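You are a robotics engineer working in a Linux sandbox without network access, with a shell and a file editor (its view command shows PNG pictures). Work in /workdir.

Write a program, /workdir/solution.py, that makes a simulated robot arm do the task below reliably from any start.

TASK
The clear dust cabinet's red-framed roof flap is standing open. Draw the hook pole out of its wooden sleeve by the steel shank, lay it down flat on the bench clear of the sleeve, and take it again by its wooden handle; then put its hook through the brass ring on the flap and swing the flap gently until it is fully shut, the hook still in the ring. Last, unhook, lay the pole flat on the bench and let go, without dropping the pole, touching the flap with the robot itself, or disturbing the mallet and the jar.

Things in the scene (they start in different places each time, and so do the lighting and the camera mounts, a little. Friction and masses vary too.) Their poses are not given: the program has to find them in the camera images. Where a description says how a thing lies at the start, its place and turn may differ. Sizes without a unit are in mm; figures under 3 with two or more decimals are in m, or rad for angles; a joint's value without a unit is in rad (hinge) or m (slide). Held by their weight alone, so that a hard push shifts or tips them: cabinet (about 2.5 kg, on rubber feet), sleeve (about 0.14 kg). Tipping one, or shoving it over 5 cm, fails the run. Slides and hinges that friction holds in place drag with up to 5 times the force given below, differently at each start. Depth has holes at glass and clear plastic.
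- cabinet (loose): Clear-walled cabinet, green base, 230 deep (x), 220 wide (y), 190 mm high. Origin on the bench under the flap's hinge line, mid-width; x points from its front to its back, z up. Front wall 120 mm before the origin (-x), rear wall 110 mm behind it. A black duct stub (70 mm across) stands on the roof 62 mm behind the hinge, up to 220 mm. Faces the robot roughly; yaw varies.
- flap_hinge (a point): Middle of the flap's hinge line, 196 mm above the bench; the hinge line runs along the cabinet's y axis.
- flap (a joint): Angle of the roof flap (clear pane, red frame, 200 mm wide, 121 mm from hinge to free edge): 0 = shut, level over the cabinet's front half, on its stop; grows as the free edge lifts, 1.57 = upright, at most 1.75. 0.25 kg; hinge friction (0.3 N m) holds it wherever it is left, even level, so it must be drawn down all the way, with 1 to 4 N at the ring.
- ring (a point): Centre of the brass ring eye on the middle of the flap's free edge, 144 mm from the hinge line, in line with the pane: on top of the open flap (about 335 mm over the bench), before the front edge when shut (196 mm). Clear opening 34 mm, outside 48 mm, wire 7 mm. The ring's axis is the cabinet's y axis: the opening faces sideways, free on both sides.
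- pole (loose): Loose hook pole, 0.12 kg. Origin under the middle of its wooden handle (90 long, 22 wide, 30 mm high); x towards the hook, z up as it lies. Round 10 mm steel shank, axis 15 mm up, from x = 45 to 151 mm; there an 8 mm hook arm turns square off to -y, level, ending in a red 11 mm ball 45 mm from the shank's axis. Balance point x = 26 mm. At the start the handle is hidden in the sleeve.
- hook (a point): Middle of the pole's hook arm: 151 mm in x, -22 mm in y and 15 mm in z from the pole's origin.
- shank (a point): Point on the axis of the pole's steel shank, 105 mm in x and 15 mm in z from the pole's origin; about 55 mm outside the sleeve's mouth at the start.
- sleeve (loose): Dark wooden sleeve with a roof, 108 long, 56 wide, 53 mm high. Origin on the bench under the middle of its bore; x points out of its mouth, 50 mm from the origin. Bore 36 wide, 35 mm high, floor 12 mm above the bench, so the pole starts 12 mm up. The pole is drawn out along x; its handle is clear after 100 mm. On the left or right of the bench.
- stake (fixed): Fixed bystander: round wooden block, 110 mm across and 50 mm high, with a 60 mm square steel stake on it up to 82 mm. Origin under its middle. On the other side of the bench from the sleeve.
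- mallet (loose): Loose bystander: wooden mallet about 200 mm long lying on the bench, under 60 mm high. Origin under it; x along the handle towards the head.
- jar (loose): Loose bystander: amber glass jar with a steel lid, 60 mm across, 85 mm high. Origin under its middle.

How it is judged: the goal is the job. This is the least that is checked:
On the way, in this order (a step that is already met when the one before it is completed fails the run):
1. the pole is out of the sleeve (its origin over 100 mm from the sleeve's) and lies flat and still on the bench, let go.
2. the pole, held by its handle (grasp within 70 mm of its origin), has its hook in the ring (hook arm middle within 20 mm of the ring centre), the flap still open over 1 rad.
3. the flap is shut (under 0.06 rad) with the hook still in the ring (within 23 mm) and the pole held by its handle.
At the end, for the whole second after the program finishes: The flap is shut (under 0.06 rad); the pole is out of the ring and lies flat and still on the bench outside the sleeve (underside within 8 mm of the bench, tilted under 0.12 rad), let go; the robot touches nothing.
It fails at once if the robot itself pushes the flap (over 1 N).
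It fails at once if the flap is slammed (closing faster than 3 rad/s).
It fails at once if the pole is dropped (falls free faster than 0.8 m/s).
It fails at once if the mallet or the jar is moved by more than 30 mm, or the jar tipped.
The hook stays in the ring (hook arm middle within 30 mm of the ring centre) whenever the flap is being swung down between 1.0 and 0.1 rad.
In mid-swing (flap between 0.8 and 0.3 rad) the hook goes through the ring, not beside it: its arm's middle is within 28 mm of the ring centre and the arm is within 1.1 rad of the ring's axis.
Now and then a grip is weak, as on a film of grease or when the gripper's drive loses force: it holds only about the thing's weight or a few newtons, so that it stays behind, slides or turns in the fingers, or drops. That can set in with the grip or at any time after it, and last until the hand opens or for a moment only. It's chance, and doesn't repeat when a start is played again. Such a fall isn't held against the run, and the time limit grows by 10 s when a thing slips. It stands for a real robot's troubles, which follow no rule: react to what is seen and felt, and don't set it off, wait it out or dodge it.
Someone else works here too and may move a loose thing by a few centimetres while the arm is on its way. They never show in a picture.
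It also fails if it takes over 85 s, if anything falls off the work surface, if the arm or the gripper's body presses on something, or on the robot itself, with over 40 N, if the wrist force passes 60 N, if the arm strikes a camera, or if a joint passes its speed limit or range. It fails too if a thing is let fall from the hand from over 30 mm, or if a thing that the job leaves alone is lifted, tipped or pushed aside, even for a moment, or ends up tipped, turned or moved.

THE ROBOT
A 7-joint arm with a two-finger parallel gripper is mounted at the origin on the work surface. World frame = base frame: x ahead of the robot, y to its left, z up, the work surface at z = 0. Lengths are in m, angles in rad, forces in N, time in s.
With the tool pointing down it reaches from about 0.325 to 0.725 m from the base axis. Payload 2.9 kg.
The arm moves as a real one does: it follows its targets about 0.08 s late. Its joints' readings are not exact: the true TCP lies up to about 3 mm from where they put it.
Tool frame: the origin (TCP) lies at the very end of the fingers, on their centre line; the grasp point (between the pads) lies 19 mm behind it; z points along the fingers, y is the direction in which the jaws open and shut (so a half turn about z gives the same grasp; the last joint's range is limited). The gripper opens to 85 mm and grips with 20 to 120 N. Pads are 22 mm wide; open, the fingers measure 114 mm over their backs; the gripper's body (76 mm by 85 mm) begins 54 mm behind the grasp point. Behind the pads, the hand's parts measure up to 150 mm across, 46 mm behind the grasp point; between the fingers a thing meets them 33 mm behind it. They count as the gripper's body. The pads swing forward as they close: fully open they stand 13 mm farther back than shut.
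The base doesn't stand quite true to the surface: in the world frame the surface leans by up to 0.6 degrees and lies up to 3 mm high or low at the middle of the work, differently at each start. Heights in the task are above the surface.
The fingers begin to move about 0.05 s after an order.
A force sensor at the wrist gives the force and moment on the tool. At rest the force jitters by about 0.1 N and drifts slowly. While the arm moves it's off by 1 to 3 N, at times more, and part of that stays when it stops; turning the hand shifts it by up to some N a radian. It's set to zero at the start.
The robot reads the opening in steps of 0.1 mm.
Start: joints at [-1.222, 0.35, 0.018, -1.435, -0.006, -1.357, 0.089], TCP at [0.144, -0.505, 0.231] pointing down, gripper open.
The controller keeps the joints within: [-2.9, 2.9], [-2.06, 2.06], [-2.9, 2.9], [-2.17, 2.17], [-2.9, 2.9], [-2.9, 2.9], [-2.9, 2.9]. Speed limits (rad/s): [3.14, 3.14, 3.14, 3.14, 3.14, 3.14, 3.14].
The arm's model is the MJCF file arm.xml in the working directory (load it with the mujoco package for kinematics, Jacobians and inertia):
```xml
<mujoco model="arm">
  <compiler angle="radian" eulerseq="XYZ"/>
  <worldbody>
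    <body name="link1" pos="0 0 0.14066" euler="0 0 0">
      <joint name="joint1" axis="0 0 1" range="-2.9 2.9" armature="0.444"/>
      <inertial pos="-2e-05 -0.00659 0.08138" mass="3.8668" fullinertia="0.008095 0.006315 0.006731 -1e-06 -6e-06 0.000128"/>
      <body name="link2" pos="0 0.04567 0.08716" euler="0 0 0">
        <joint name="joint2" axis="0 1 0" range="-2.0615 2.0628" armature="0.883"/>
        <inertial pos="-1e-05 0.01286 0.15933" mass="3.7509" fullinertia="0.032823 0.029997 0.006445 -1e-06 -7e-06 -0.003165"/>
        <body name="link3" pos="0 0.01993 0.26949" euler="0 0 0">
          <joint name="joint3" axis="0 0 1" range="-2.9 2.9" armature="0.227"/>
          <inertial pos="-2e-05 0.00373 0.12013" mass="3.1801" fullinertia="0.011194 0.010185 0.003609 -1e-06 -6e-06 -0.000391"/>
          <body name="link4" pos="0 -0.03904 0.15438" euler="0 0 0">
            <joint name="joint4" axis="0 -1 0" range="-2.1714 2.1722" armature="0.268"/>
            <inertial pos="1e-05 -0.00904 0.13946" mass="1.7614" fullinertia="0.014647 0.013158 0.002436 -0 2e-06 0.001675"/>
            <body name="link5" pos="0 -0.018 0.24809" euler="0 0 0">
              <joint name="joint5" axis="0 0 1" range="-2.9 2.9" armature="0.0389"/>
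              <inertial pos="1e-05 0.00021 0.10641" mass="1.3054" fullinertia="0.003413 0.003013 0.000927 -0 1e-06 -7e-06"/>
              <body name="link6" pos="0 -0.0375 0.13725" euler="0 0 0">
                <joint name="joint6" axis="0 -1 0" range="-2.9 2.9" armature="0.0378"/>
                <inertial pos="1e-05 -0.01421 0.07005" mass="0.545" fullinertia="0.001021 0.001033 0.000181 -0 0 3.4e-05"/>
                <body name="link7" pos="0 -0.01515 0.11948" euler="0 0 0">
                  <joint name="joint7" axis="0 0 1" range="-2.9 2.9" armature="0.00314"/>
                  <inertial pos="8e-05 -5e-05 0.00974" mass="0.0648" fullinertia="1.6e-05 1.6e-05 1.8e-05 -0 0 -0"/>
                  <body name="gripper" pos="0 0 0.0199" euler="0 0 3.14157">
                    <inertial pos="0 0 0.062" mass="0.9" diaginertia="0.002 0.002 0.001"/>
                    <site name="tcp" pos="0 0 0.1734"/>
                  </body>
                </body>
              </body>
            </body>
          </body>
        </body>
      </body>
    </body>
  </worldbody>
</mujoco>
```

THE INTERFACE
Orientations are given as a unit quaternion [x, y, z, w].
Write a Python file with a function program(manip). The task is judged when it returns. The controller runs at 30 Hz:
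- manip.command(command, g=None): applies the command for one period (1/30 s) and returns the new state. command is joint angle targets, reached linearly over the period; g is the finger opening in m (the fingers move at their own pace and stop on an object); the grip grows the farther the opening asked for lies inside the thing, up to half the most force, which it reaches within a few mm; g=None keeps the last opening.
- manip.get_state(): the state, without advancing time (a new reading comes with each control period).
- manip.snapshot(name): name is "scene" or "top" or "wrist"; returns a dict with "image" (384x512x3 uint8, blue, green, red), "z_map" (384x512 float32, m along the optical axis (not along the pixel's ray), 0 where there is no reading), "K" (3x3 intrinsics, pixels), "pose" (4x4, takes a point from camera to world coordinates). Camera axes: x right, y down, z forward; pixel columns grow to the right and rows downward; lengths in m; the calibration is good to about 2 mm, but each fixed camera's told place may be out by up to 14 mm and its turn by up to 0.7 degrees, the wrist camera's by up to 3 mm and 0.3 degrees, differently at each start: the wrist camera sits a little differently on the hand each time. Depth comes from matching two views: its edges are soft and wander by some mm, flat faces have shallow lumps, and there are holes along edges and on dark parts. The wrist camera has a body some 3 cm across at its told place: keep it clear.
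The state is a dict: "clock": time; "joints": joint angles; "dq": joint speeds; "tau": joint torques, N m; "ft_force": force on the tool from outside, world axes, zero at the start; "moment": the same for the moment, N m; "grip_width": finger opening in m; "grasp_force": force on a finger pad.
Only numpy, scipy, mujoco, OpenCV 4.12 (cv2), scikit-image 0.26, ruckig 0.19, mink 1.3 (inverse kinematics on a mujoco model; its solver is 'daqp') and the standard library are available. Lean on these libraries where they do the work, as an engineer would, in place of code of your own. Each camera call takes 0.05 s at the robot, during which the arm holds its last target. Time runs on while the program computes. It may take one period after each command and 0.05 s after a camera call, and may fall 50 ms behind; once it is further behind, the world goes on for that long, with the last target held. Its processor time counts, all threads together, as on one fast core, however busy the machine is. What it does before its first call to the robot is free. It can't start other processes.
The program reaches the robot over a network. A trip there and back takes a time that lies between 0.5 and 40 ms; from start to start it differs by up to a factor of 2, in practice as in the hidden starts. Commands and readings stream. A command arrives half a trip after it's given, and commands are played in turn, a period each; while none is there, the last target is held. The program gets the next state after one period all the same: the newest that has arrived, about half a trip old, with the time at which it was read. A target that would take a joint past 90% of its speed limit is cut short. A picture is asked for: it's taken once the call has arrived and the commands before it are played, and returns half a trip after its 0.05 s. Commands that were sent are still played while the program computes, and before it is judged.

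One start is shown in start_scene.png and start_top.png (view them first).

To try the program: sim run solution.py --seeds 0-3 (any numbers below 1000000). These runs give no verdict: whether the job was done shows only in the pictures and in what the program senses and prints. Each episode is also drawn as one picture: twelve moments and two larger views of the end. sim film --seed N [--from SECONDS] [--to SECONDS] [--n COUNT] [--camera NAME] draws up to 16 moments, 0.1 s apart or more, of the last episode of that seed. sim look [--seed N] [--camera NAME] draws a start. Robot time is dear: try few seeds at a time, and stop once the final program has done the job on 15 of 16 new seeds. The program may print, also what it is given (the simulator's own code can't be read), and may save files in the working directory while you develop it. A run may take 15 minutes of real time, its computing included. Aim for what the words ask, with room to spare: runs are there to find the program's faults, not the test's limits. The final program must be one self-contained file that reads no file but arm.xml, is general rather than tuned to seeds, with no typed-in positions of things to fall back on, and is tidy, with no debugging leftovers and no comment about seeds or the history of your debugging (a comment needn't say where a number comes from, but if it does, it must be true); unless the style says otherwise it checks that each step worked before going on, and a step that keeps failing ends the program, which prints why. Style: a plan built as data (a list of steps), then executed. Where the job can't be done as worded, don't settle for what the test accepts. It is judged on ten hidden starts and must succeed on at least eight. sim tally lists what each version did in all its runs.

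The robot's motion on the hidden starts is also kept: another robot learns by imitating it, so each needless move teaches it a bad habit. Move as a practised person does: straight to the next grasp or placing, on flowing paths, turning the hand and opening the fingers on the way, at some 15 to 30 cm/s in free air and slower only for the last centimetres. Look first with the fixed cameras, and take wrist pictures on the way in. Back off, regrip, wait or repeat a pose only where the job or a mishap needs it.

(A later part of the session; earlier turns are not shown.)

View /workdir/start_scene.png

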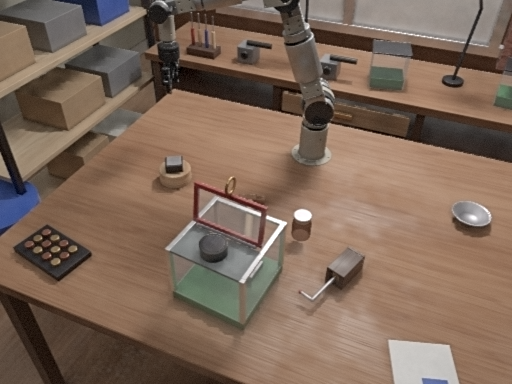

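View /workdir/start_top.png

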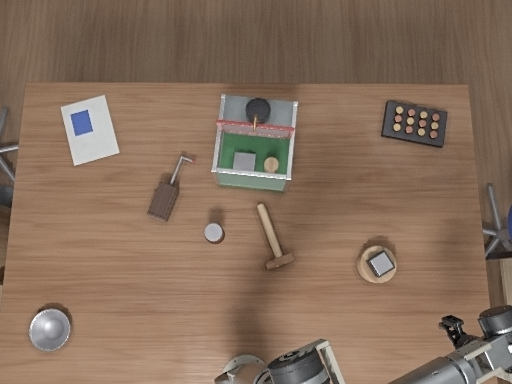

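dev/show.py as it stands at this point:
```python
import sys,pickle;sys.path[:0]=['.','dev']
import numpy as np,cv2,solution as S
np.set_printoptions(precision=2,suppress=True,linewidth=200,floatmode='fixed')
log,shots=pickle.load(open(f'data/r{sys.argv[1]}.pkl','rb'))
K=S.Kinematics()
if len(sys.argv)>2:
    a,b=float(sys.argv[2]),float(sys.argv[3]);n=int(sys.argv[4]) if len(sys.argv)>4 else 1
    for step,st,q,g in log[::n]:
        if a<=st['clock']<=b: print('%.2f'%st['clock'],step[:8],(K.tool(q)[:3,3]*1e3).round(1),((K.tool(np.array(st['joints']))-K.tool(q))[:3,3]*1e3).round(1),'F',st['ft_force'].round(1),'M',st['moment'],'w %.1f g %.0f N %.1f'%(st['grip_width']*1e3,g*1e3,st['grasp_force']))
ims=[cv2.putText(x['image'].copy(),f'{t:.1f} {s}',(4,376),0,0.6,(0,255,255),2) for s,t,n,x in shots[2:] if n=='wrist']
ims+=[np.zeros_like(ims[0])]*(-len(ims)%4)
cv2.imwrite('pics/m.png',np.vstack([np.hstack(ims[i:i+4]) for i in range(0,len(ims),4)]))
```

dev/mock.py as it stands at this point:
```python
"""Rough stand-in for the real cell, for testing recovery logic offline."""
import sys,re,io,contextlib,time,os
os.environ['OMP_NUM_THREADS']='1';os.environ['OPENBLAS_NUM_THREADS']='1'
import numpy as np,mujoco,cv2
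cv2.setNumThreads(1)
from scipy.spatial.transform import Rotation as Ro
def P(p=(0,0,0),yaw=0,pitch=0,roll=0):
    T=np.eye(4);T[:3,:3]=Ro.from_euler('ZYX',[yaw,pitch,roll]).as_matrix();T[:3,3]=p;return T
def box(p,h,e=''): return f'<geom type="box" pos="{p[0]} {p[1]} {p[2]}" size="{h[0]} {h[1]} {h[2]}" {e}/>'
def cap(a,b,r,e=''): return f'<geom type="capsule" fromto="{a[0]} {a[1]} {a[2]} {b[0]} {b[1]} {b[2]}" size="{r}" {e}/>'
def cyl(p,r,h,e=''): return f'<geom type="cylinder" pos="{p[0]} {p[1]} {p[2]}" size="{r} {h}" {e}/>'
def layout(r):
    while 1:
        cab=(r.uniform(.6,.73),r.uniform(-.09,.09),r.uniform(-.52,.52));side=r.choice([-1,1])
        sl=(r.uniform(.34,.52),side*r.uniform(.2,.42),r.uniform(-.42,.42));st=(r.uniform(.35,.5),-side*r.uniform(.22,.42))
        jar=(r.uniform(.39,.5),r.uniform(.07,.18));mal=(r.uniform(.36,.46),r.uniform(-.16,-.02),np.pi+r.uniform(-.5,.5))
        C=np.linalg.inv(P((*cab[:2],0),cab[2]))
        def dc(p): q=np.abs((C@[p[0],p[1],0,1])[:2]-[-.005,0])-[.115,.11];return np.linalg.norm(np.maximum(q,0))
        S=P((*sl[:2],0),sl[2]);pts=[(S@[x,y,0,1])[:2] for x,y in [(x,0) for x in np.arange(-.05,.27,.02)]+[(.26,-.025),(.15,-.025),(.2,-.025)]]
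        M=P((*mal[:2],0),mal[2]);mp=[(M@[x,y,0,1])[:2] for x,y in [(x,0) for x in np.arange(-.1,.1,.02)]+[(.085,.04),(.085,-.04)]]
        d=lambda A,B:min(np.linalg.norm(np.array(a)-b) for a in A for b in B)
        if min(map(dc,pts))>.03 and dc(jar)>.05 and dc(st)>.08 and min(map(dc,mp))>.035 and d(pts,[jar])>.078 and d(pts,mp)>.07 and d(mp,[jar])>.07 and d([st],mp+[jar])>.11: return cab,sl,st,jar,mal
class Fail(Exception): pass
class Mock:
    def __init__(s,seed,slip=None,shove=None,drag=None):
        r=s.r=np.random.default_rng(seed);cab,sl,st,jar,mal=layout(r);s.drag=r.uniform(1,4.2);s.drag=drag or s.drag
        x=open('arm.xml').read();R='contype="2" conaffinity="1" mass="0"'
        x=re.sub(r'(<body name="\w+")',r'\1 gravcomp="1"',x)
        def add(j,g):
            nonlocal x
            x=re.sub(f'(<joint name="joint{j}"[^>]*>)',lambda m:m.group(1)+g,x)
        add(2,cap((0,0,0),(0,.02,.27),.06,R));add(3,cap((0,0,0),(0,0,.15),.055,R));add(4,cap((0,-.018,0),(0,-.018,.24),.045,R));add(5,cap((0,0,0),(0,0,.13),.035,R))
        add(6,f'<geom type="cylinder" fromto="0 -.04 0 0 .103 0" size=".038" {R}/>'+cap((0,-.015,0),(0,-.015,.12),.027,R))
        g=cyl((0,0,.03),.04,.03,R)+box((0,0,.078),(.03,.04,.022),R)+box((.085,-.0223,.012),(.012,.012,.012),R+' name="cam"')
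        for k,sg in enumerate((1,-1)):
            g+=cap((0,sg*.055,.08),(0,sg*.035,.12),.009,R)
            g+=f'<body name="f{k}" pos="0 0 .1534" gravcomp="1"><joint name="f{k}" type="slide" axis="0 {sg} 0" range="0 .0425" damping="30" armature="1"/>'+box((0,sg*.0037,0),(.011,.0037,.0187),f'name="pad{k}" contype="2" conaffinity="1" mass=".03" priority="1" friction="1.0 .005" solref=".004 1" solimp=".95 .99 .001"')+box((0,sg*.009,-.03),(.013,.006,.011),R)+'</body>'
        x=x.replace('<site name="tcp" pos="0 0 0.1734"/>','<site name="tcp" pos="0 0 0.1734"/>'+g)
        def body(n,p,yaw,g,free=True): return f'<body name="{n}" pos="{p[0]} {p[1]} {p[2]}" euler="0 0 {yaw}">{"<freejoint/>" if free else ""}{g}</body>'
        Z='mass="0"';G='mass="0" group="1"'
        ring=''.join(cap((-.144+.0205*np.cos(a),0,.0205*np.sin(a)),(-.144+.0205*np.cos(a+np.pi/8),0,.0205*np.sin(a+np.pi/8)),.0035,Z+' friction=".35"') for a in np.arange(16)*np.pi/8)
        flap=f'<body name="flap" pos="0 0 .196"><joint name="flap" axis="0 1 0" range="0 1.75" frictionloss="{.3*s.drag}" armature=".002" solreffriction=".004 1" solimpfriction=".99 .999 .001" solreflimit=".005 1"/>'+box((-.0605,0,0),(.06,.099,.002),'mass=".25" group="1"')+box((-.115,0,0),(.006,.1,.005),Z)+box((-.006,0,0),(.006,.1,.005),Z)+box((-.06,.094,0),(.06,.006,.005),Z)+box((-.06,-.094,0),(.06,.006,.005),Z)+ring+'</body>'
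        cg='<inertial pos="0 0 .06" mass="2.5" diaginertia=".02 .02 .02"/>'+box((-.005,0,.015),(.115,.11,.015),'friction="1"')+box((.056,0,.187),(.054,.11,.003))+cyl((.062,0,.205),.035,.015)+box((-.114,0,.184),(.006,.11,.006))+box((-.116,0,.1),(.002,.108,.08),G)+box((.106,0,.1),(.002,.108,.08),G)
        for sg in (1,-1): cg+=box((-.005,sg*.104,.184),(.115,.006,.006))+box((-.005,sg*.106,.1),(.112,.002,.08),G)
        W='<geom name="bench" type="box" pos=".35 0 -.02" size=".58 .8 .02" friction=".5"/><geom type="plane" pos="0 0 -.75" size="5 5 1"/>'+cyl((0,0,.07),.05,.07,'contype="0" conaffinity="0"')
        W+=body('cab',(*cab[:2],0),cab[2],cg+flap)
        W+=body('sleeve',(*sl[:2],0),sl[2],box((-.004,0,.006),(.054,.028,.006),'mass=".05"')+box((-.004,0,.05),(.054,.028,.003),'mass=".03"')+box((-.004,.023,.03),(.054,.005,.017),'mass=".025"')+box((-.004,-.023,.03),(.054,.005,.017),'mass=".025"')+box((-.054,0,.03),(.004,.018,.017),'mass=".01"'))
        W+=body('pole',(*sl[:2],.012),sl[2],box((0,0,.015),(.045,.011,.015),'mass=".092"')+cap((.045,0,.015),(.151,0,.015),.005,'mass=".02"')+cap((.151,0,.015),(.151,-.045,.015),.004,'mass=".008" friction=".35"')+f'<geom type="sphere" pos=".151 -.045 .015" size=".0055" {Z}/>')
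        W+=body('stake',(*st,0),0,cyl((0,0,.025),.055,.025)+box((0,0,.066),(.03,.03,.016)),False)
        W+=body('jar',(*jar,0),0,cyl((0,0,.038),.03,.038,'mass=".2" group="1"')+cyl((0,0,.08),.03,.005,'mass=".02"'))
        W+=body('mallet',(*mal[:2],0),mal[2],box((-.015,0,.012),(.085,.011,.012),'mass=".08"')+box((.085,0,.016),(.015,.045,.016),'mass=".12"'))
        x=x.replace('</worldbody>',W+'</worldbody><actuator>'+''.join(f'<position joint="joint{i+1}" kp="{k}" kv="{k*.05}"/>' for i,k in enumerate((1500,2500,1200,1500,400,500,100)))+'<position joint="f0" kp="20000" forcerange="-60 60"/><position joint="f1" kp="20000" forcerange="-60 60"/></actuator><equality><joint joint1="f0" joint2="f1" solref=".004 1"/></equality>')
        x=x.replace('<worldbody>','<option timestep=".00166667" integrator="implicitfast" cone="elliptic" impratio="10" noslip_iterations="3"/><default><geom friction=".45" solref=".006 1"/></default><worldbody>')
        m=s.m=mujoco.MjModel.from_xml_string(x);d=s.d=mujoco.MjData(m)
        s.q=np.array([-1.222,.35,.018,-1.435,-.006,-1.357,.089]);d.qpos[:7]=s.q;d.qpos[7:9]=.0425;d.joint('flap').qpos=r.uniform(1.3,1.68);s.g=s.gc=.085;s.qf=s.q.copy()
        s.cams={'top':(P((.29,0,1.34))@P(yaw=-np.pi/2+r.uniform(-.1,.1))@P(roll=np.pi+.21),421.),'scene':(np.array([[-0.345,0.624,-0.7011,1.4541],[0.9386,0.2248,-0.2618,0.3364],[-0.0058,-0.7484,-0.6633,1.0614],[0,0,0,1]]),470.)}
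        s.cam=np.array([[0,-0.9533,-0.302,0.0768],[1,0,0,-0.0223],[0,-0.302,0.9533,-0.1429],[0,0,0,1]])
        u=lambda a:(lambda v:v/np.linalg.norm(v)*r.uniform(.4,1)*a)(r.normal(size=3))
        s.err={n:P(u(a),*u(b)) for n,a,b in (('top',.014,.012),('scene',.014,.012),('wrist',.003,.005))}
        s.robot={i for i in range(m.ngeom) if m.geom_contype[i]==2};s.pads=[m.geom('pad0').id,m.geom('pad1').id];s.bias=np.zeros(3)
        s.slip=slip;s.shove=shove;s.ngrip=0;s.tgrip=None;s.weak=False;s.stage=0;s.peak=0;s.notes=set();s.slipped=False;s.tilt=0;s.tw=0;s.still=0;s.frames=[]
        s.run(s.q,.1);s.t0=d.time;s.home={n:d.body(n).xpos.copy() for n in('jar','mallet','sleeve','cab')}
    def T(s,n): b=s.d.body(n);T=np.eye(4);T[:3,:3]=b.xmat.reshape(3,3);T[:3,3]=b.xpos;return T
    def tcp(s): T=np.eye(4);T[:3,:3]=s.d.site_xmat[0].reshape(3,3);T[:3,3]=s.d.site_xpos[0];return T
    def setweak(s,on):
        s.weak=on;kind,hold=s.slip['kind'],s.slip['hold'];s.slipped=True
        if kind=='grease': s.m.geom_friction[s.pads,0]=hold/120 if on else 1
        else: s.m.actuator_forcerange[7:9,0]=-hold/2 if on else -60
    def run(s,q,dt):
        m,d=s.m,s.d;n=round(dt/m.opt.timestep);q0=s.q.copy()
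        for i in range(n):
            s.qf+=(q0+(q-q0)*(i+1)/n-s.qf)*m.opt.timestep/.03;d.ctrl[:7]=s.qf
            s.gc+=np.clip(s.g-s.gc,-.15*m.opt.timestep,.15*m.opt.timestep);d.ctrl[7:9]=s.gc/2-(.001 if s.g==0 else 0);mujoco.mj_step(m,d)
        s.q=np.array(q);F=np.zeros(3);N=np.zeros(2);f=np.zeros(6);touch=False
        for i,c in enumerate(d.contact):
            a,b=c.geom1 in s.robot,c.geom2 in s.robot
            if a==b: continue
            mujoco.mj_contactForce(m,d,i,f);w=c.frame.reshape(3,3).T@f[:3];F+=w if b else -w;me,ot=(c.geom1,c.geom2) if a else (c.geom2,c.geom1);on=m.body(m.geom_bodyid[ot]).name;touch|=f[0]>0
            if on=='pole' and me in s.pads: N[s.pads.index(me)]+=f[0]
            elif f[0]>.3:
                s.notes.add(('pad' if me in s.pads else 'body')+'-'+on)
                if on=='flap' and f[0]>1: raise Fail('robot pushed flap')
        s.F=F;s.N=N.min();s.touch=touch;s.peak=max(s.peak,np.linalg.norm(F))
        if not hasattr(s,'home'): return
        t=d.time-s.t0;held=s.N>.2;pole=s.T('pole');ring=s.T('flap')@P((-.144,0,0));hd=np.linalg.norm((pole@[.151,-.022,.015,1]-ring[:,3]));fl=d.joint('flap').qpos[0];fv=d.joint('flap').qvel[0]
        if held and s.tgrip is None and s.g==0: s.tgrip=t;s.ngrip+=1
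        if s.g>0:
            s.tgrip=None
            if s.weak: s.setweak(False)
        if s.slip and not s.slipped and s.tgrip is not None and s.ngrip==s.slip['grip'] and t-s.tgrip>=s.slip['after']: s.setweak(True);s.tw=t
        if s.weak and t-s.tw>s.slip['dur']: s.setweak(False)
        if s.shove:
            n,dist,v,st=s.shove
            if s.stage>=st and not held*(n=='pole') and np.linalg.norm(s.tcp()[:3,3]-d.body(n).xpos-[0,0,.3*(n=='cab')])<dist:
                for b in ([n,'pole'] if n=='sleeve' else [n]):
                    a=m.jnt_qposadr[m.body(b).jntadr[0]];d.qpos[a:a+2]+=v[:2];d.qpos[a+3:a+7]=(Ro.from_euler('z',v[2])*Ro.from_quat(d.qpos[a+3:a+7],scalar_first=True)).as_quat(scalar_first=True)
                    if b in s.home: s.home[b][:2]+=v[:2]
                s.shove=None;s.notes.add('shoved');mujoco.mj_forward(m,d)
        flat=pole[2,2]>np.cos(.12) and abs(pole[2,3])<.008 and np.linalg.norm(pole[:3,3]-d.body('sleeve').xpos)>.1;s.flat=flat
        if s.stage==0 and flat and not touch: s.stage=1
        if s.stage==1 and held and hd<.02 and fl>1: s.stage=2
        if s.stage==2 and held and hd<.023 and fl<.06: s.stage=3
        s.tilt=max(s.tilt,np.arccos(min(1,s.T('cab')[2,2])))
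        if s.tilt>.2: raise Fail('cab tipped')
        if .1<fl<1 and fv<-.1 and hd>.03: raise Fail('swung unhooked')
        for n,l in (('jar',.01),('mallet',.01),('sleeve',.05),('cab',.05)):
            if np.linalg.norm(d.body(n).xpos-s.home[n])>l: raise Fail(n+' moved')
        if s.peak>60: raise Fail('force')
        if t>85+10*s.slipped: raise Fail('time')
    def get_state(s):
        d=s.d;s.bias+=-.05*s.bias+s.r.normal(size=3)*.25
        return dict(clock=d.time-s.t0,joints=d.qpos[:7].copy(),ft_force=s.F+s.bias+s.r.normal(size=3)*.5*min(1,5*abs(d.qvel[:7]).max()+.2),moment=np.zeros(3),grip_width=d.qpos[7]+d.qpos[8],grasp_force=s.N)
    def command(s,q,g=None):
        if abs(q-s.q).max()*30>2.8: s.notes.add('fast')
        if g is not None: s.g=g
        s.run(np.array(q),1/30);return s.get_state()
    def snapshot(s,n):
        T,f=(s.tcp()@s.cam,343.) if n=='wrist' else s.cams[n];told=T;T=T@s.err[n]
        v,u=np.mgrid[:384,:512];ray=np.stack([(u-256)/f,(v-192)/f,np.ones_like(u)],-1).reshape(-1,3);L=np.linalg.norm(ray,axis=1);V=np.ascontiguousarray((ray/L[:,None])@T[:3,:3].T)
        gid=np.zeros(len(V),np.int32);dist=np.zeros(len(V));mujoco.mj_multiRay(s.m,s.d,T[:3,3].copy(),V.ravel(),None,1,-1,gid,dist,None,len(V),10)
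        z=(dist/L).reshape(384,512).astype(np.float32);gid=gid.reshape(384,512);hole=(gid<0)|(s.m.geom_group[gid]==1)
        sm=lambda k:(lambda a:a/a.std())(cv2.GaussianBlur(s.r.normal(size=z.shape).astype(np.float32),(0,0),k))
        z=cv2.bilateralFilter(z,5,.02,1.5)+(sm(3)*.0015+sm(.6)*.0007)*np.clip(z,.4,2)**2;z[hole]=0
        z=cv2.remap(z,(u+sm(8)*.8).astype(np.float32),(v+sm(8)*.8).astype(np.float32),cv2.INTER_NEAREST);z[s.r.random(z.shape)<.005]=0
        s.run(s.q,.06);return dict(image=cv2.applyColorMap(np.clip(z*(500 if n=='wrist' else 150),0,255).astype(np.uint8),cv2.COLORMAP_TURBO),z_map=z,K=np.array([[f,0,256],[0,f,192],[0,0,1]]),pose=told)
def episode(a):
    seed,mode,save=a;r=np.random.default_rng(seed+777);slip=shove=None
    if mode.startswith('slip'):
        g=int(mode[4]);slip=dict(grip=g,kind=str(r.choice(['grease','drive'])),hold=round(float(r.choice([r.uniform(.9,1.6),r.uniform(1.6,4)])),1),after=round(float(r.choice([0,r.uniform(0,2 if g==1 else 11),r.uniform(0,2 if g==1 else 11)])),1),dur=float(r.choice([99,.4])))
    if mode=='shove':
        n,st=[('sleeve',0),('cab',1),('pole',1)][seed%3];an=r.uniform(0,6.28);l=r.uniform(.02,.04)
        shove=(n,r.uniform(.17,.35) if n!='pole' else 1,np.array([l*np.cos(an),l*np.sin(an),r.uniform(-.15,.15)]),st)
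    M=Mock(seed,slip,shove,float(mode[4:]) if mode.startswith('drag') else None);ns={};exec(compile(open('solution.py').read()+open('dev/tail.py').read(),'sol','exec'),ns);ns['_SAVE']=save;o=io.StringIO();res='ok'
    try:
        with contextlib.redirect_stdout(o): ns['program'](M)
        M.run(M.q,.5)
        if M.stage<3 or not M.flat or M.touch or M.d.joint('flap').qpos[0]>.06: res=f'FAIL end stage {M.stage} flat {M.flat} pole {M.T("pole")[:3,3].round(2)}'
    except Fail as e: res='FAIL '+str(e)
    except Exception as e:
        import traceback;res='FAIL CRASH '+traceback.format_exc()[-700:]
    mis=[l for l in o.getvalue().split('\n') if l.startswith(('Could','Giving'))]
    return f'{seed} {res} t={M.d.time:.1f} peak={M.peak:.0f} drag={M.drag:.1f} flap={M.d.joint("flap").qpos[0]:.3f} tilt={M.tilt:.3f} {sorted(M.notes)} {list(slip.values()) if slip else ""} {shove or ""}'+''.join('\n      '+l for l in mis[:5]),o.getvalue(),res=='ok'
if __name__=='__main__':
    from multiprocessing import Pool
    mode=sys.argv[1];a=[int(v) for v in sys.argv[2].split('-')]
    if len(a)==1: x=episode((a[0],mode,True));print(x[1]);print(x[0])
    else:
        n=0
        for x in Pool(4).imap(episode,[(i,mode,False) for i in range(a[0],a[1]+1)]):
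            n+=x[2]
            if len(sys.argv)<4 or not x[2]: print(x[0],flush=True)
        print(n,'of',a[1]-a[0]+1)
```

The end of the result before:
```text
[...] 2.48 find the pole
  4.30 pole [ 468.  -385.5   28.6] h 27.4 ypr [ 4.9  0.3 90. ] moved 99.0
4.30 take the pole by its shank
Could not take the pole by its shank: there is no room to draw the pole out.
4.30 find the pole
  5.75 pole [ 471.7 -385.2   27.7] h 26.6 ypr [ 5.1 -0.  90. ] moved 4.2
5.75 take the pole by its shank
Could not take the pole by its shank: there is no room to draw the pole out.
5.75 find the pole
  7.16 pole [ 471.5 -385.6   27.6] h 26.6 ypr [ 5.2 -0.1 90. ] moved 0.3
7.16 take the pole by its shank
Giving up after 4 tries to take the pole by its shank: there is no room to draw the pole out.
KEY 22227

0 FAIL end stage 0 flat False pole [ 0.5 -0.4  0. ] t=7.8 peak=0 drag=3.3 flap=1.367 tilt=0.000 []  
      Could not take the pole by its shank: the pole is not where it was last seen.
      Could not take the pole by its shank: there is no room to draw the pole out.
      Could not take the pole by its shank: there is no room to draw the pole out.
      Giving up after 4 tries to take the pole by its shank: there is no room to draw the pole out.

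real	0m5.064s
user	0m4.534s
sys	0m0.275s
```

```bash
cd /workdir; python dev/show.py 22227
```

View /workdir/pics/m.png

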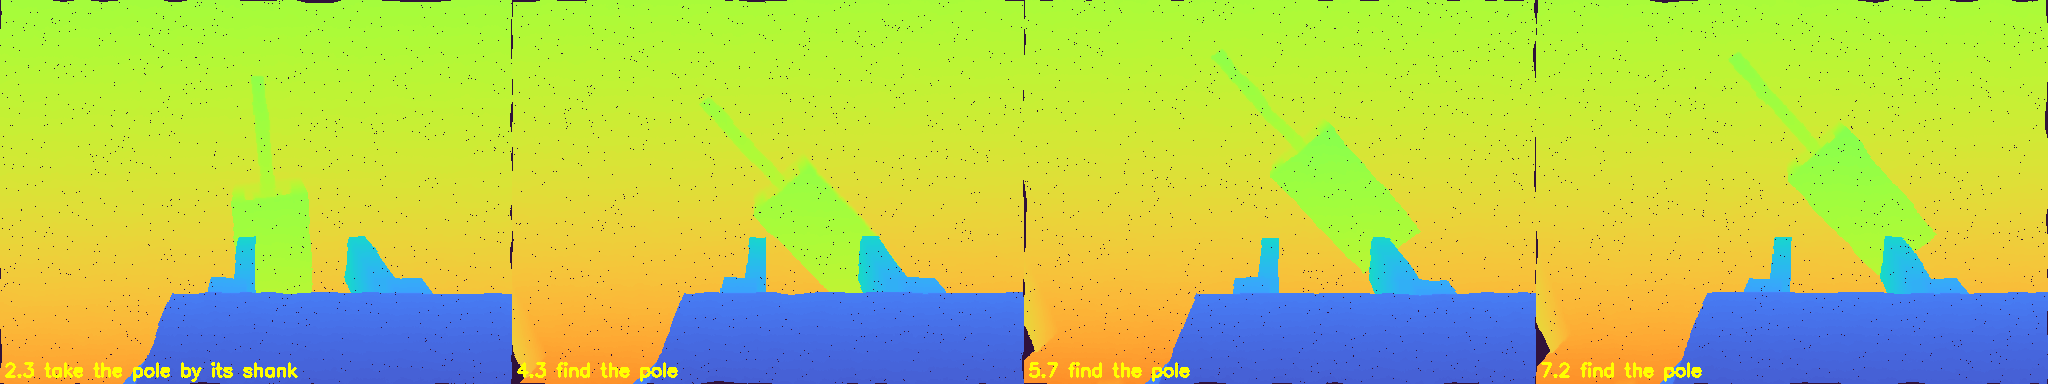

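```bash
cd /workdir; python - <<'E'
t=open('dev/mock.py').read()
t=t.replace("        s.q=np.array([-1.222","""        names={0:'plane',2:'sphere',3:'capsule',5:'cylinder',6:'box'}
        s.rm=mujoco.MjModel.from_xml_string('<mujoco><worldbody>'+''.join(f'<body mocap="true"><geom type="{names[m.geom_type[i]]}" size="{" ".join(map(str,m.geom_size[i]))}"/></body>' for i in range(m.ngeom))+'</worldbody></mujoco>');s.rd=mujoco.MjData(s.rm)
        s.q=np.array([-1.222""")
t=t.replace("mujoco.mj_multiRay(s.m,s.d,","s.rd.mocap_pos[:]=s.d.geom_xpos;s.rd.mocap_quat[:]=Ro.from_matrix(s.d.geom_xmat.reshape(-1,3,3)).as_quat(scalar_first=True);mujoco.mj_kinematics(s.rm,s.rd);mujoco.mj_multiRay(s.rm,s.rd,")
t=t.replace("box((0,0,.078),(.03,.04,.022),R)","box((-.008,0,.078),(.022,.04,.022),R)")
open('dev/mock.py','w').write(t)
E
time python dev/mock.py plain 0;  time python dev/mock.py plain 1-24
```

```text
0.00 survey the bench
0.00 take the pole by its shank
  0.00 lean -0.00 swerve 0.00
  2.29 pole [ 486.7 -399.8   13.3] h 12.0 ypr [ 5.3  0.3 -0.2] moved 8.9
  2.95 pole [ 486.7 -398.1   13.1] h 11.8 ypr [4.9 0.2 0.2] moved 1.2
4.07 draw the pole out
  5.07 grip at [81.8 -2.2  6.6] rpy deg [-0.3  0.3  0.3] shift 1.9
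5.07 lay the pole on the bench
6.76 take the pole by its handle
  7.53 pole [ 596.4 -338.5    1.4] h 0.1 ypr [-17.9   0.3   0.3] moved 1.4
8.51 put the hook through the ring
  11.71 grip at [33.4 -2.2 11.2] rpy deg [  0.3 -39.1   0.5] shift 1.6
  11.81 cab [683.  -39.    0.4] yaw -0.477 flap 1.372 hook [-69.7  34.1 -24.1] F [-0.1 -0.1 -1.7]
  12.41 grip at [33.4 -2.1 11.4] rpy deg [  0.3 -39.1   0.1] shift 0.6
  12.50 cab [683.5 -39.5   0.5] yaw -0.477 flap 1.369 hook [-6.9 48.1 -9.1] F [ 0.3 -0.4 -2. ]
  13.27 grip at [33.5 -2.1 11.3] rpy deg [ -0.  -39.1   0.2] shift 0.3
  13.36 cab [683.7 -39.5   0.6] yaw -0.476 flap 1.368 hook [ 0.5  1.6 -0.2] F [ 0.1 -0.2 -2.2]
13.36 swing the flap shut
  13.96 grip at [33.8 -1.7 11.1] rpy deg [ -0.5 -39.2  -0.3] shift 0.5
  14.05 cab [683.3 -39.6   0.5] yaw -0.479 flap 1.277 hook [  5.3   0.2 -12.3] F [ 4.5 -4.2  3. ]
  14.45 grip at [33.7 -2.2 11. ] rpy deg [  0.3 -39.2   0.3] shift 0.6
  14.55 cab [683.4 -39.5   0.5] yaw -0.477 flap 1.109 hook [  3.7  -0.9 -12.8] F [ 6.5 -4.3  1.7]
  15.21 grip at [33.2 -2.  11.2] rpy deg [  0.2 -38.7   0.1] shift 1.0
  15.31 cab [683.5 -39.9   0.6] yaw -0.476 flap 0.632 hook [  1.5  -0.1 -12.8] F [ 1.1 -2.7  3.9]
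  16.54 grip at [32.8 -2.3 10.8] rpy deg [  0.2 -36.9   0.2] shift 4.2
  16.63 cab [683.9 -40.3  -0.4] yaw -0.482 flap 0.006 hook [  3.7  -0.6 -12.2] F [-2.2  1.6  3.2]
16.63 unhook
17.93 lay the pole down
  19.63 grip at [32.  -2.1 10.8] rpy deg [  0.4 -36.8   0. ] shift 0.9
21.19 withdraw the hand
  21.86 pole [629.7 227.4   1.2] h -0.0 ypr [ 7.4  0.3 -0.1] moved 1.4
The flap is shut and the pole lies on the bench.
KEY 21602

0 ok t=22.6 peak=15 drag=3.3 flap=-0.001 tilt=0.000 []  
1 ok t=23.0 peak=10 drag=2.0 flap=-0.001 tilt=0.000 []  
2 ok t=22.3 peak=13 drag=2.4 flap=-0.001 tilt=0.000 []  
3 ok t=23.8 peak=15 drag=3.5 flap=-0.001 tilt=0.000 []  
4 ok t=24.1 peak=15 drag=4.1 flap=-0.001 tilt=0.000 []  
5 ok t=23.0 peak=16 drag=3.9 flap=-0.001 tilt=0.000 []  
6 ok t=22.4 peak=14 drag=3.8 flap=-0.001 tilt=0.000 []  
7 ok t=24.2 peak=16 drag=2.6 flap=-0.001 tilt=0.000 []  
8 ok t=23.2 peak=11 drag=1.8 flap=-0.000 tilt=0.000 []  
9 ok t=23.9 peak=14 drag=2.8 flap=-0.001 tilt=0.000 []  
10 ok t=23.8 peak=17 drag=3.6 flap=-0.001 tilt=0.000 []  
11 ok t=22.3 peak=10 drag=1.6 flap=-0.000 tilt=0.000 []  
12 FAIL end stage 1 flat True pole [ 0.6 -0.3 -0. ] t=10.3 peak=3 drag=3.8 flap=1.455 tilt=0.000 []  
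      Could not take the pole by its handle: there is no clear way for the arm.
      Could not find the pole: there is no clear way for the arm.
      Could not find the pole: there is no clear way for the arm.
      Could not find the pole: there is no clear way for the arm.
      Giving up after 4 tries to find the pole: there is no clear way for the arm.
13 ok t=24.7 peak=16 drag=3.6 flap=-0.001 tilt=0.000 []  
14 ok t=22.6 peak=15 drag=2.3 flap=-0.001 tilt=0.000 []  
15 ok t=22.5 peak=14 drag=2.3 flap=-0.001 tilt=0.000 []  
16 FAIL end stage 3 flat False pole [0.4 0.1 0.3] t=20.2 peak=12 drag=2.3 flap=-0.001 tilt=0.000 []  
      Could not take the pole by its shank: the pole is not where it was last seen.
      Could not lay the pole down: there is no clear way for the arm.
      Could not lay the pole down: there is no clear way for the arm.
      Could not lay the pole down: there is no clear way for the arm.
      Giving up after 4 tries to lay the pole down: there is no clear way for the arm.
17 ok t=23.2 peak=15 drag=3.7 flap=-0.001 tilt=0.000 []  
18 ok t=22.1 peak=11 drag=2.8 flap=-0.001 tilt=0.000 []  
19 ok t=23.2 peak=14 drag=3.3 flap=-0.001 tilt=0.000 []  
20 ok t=22.5 peak=9 drag=1.2 flap=-0.000 tilt=0.000 []  
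21 FAIL end stage 1 flat True pole [ 0.6 -0.4 -0. ] t=10.3 peak=3 drag=3.7 flap=1.566 tilt=0.000 []  
      Could not take the pole by its handle: there is no clear way for the arm.
      Could not find the pole: there is no clear way for the arm.
      Could not find the pole: there is no clear way for the arm.
      Could not find the pole: there is no clear way for the arm.
      Giving up after 4 tries to find the pole: there is no clear way for the arm.
22 ok t=23.7 peak=12 drag=1.1 flap=-0.000 tilt=0.000 []  
23 ok t=23.2 peak=11 drag=2.0 flap=-0.001 tilt=0.000 []  
24 ok t=23.9 peak=17 drag=3.6 flap=-0.001 tilt=0.000 []  
21 of 24

real	0m6.415s
user	0m6.260s
sys	0m0.133s

real	0m46.186s
user	2m49.215s
sys	0m1.402s
```

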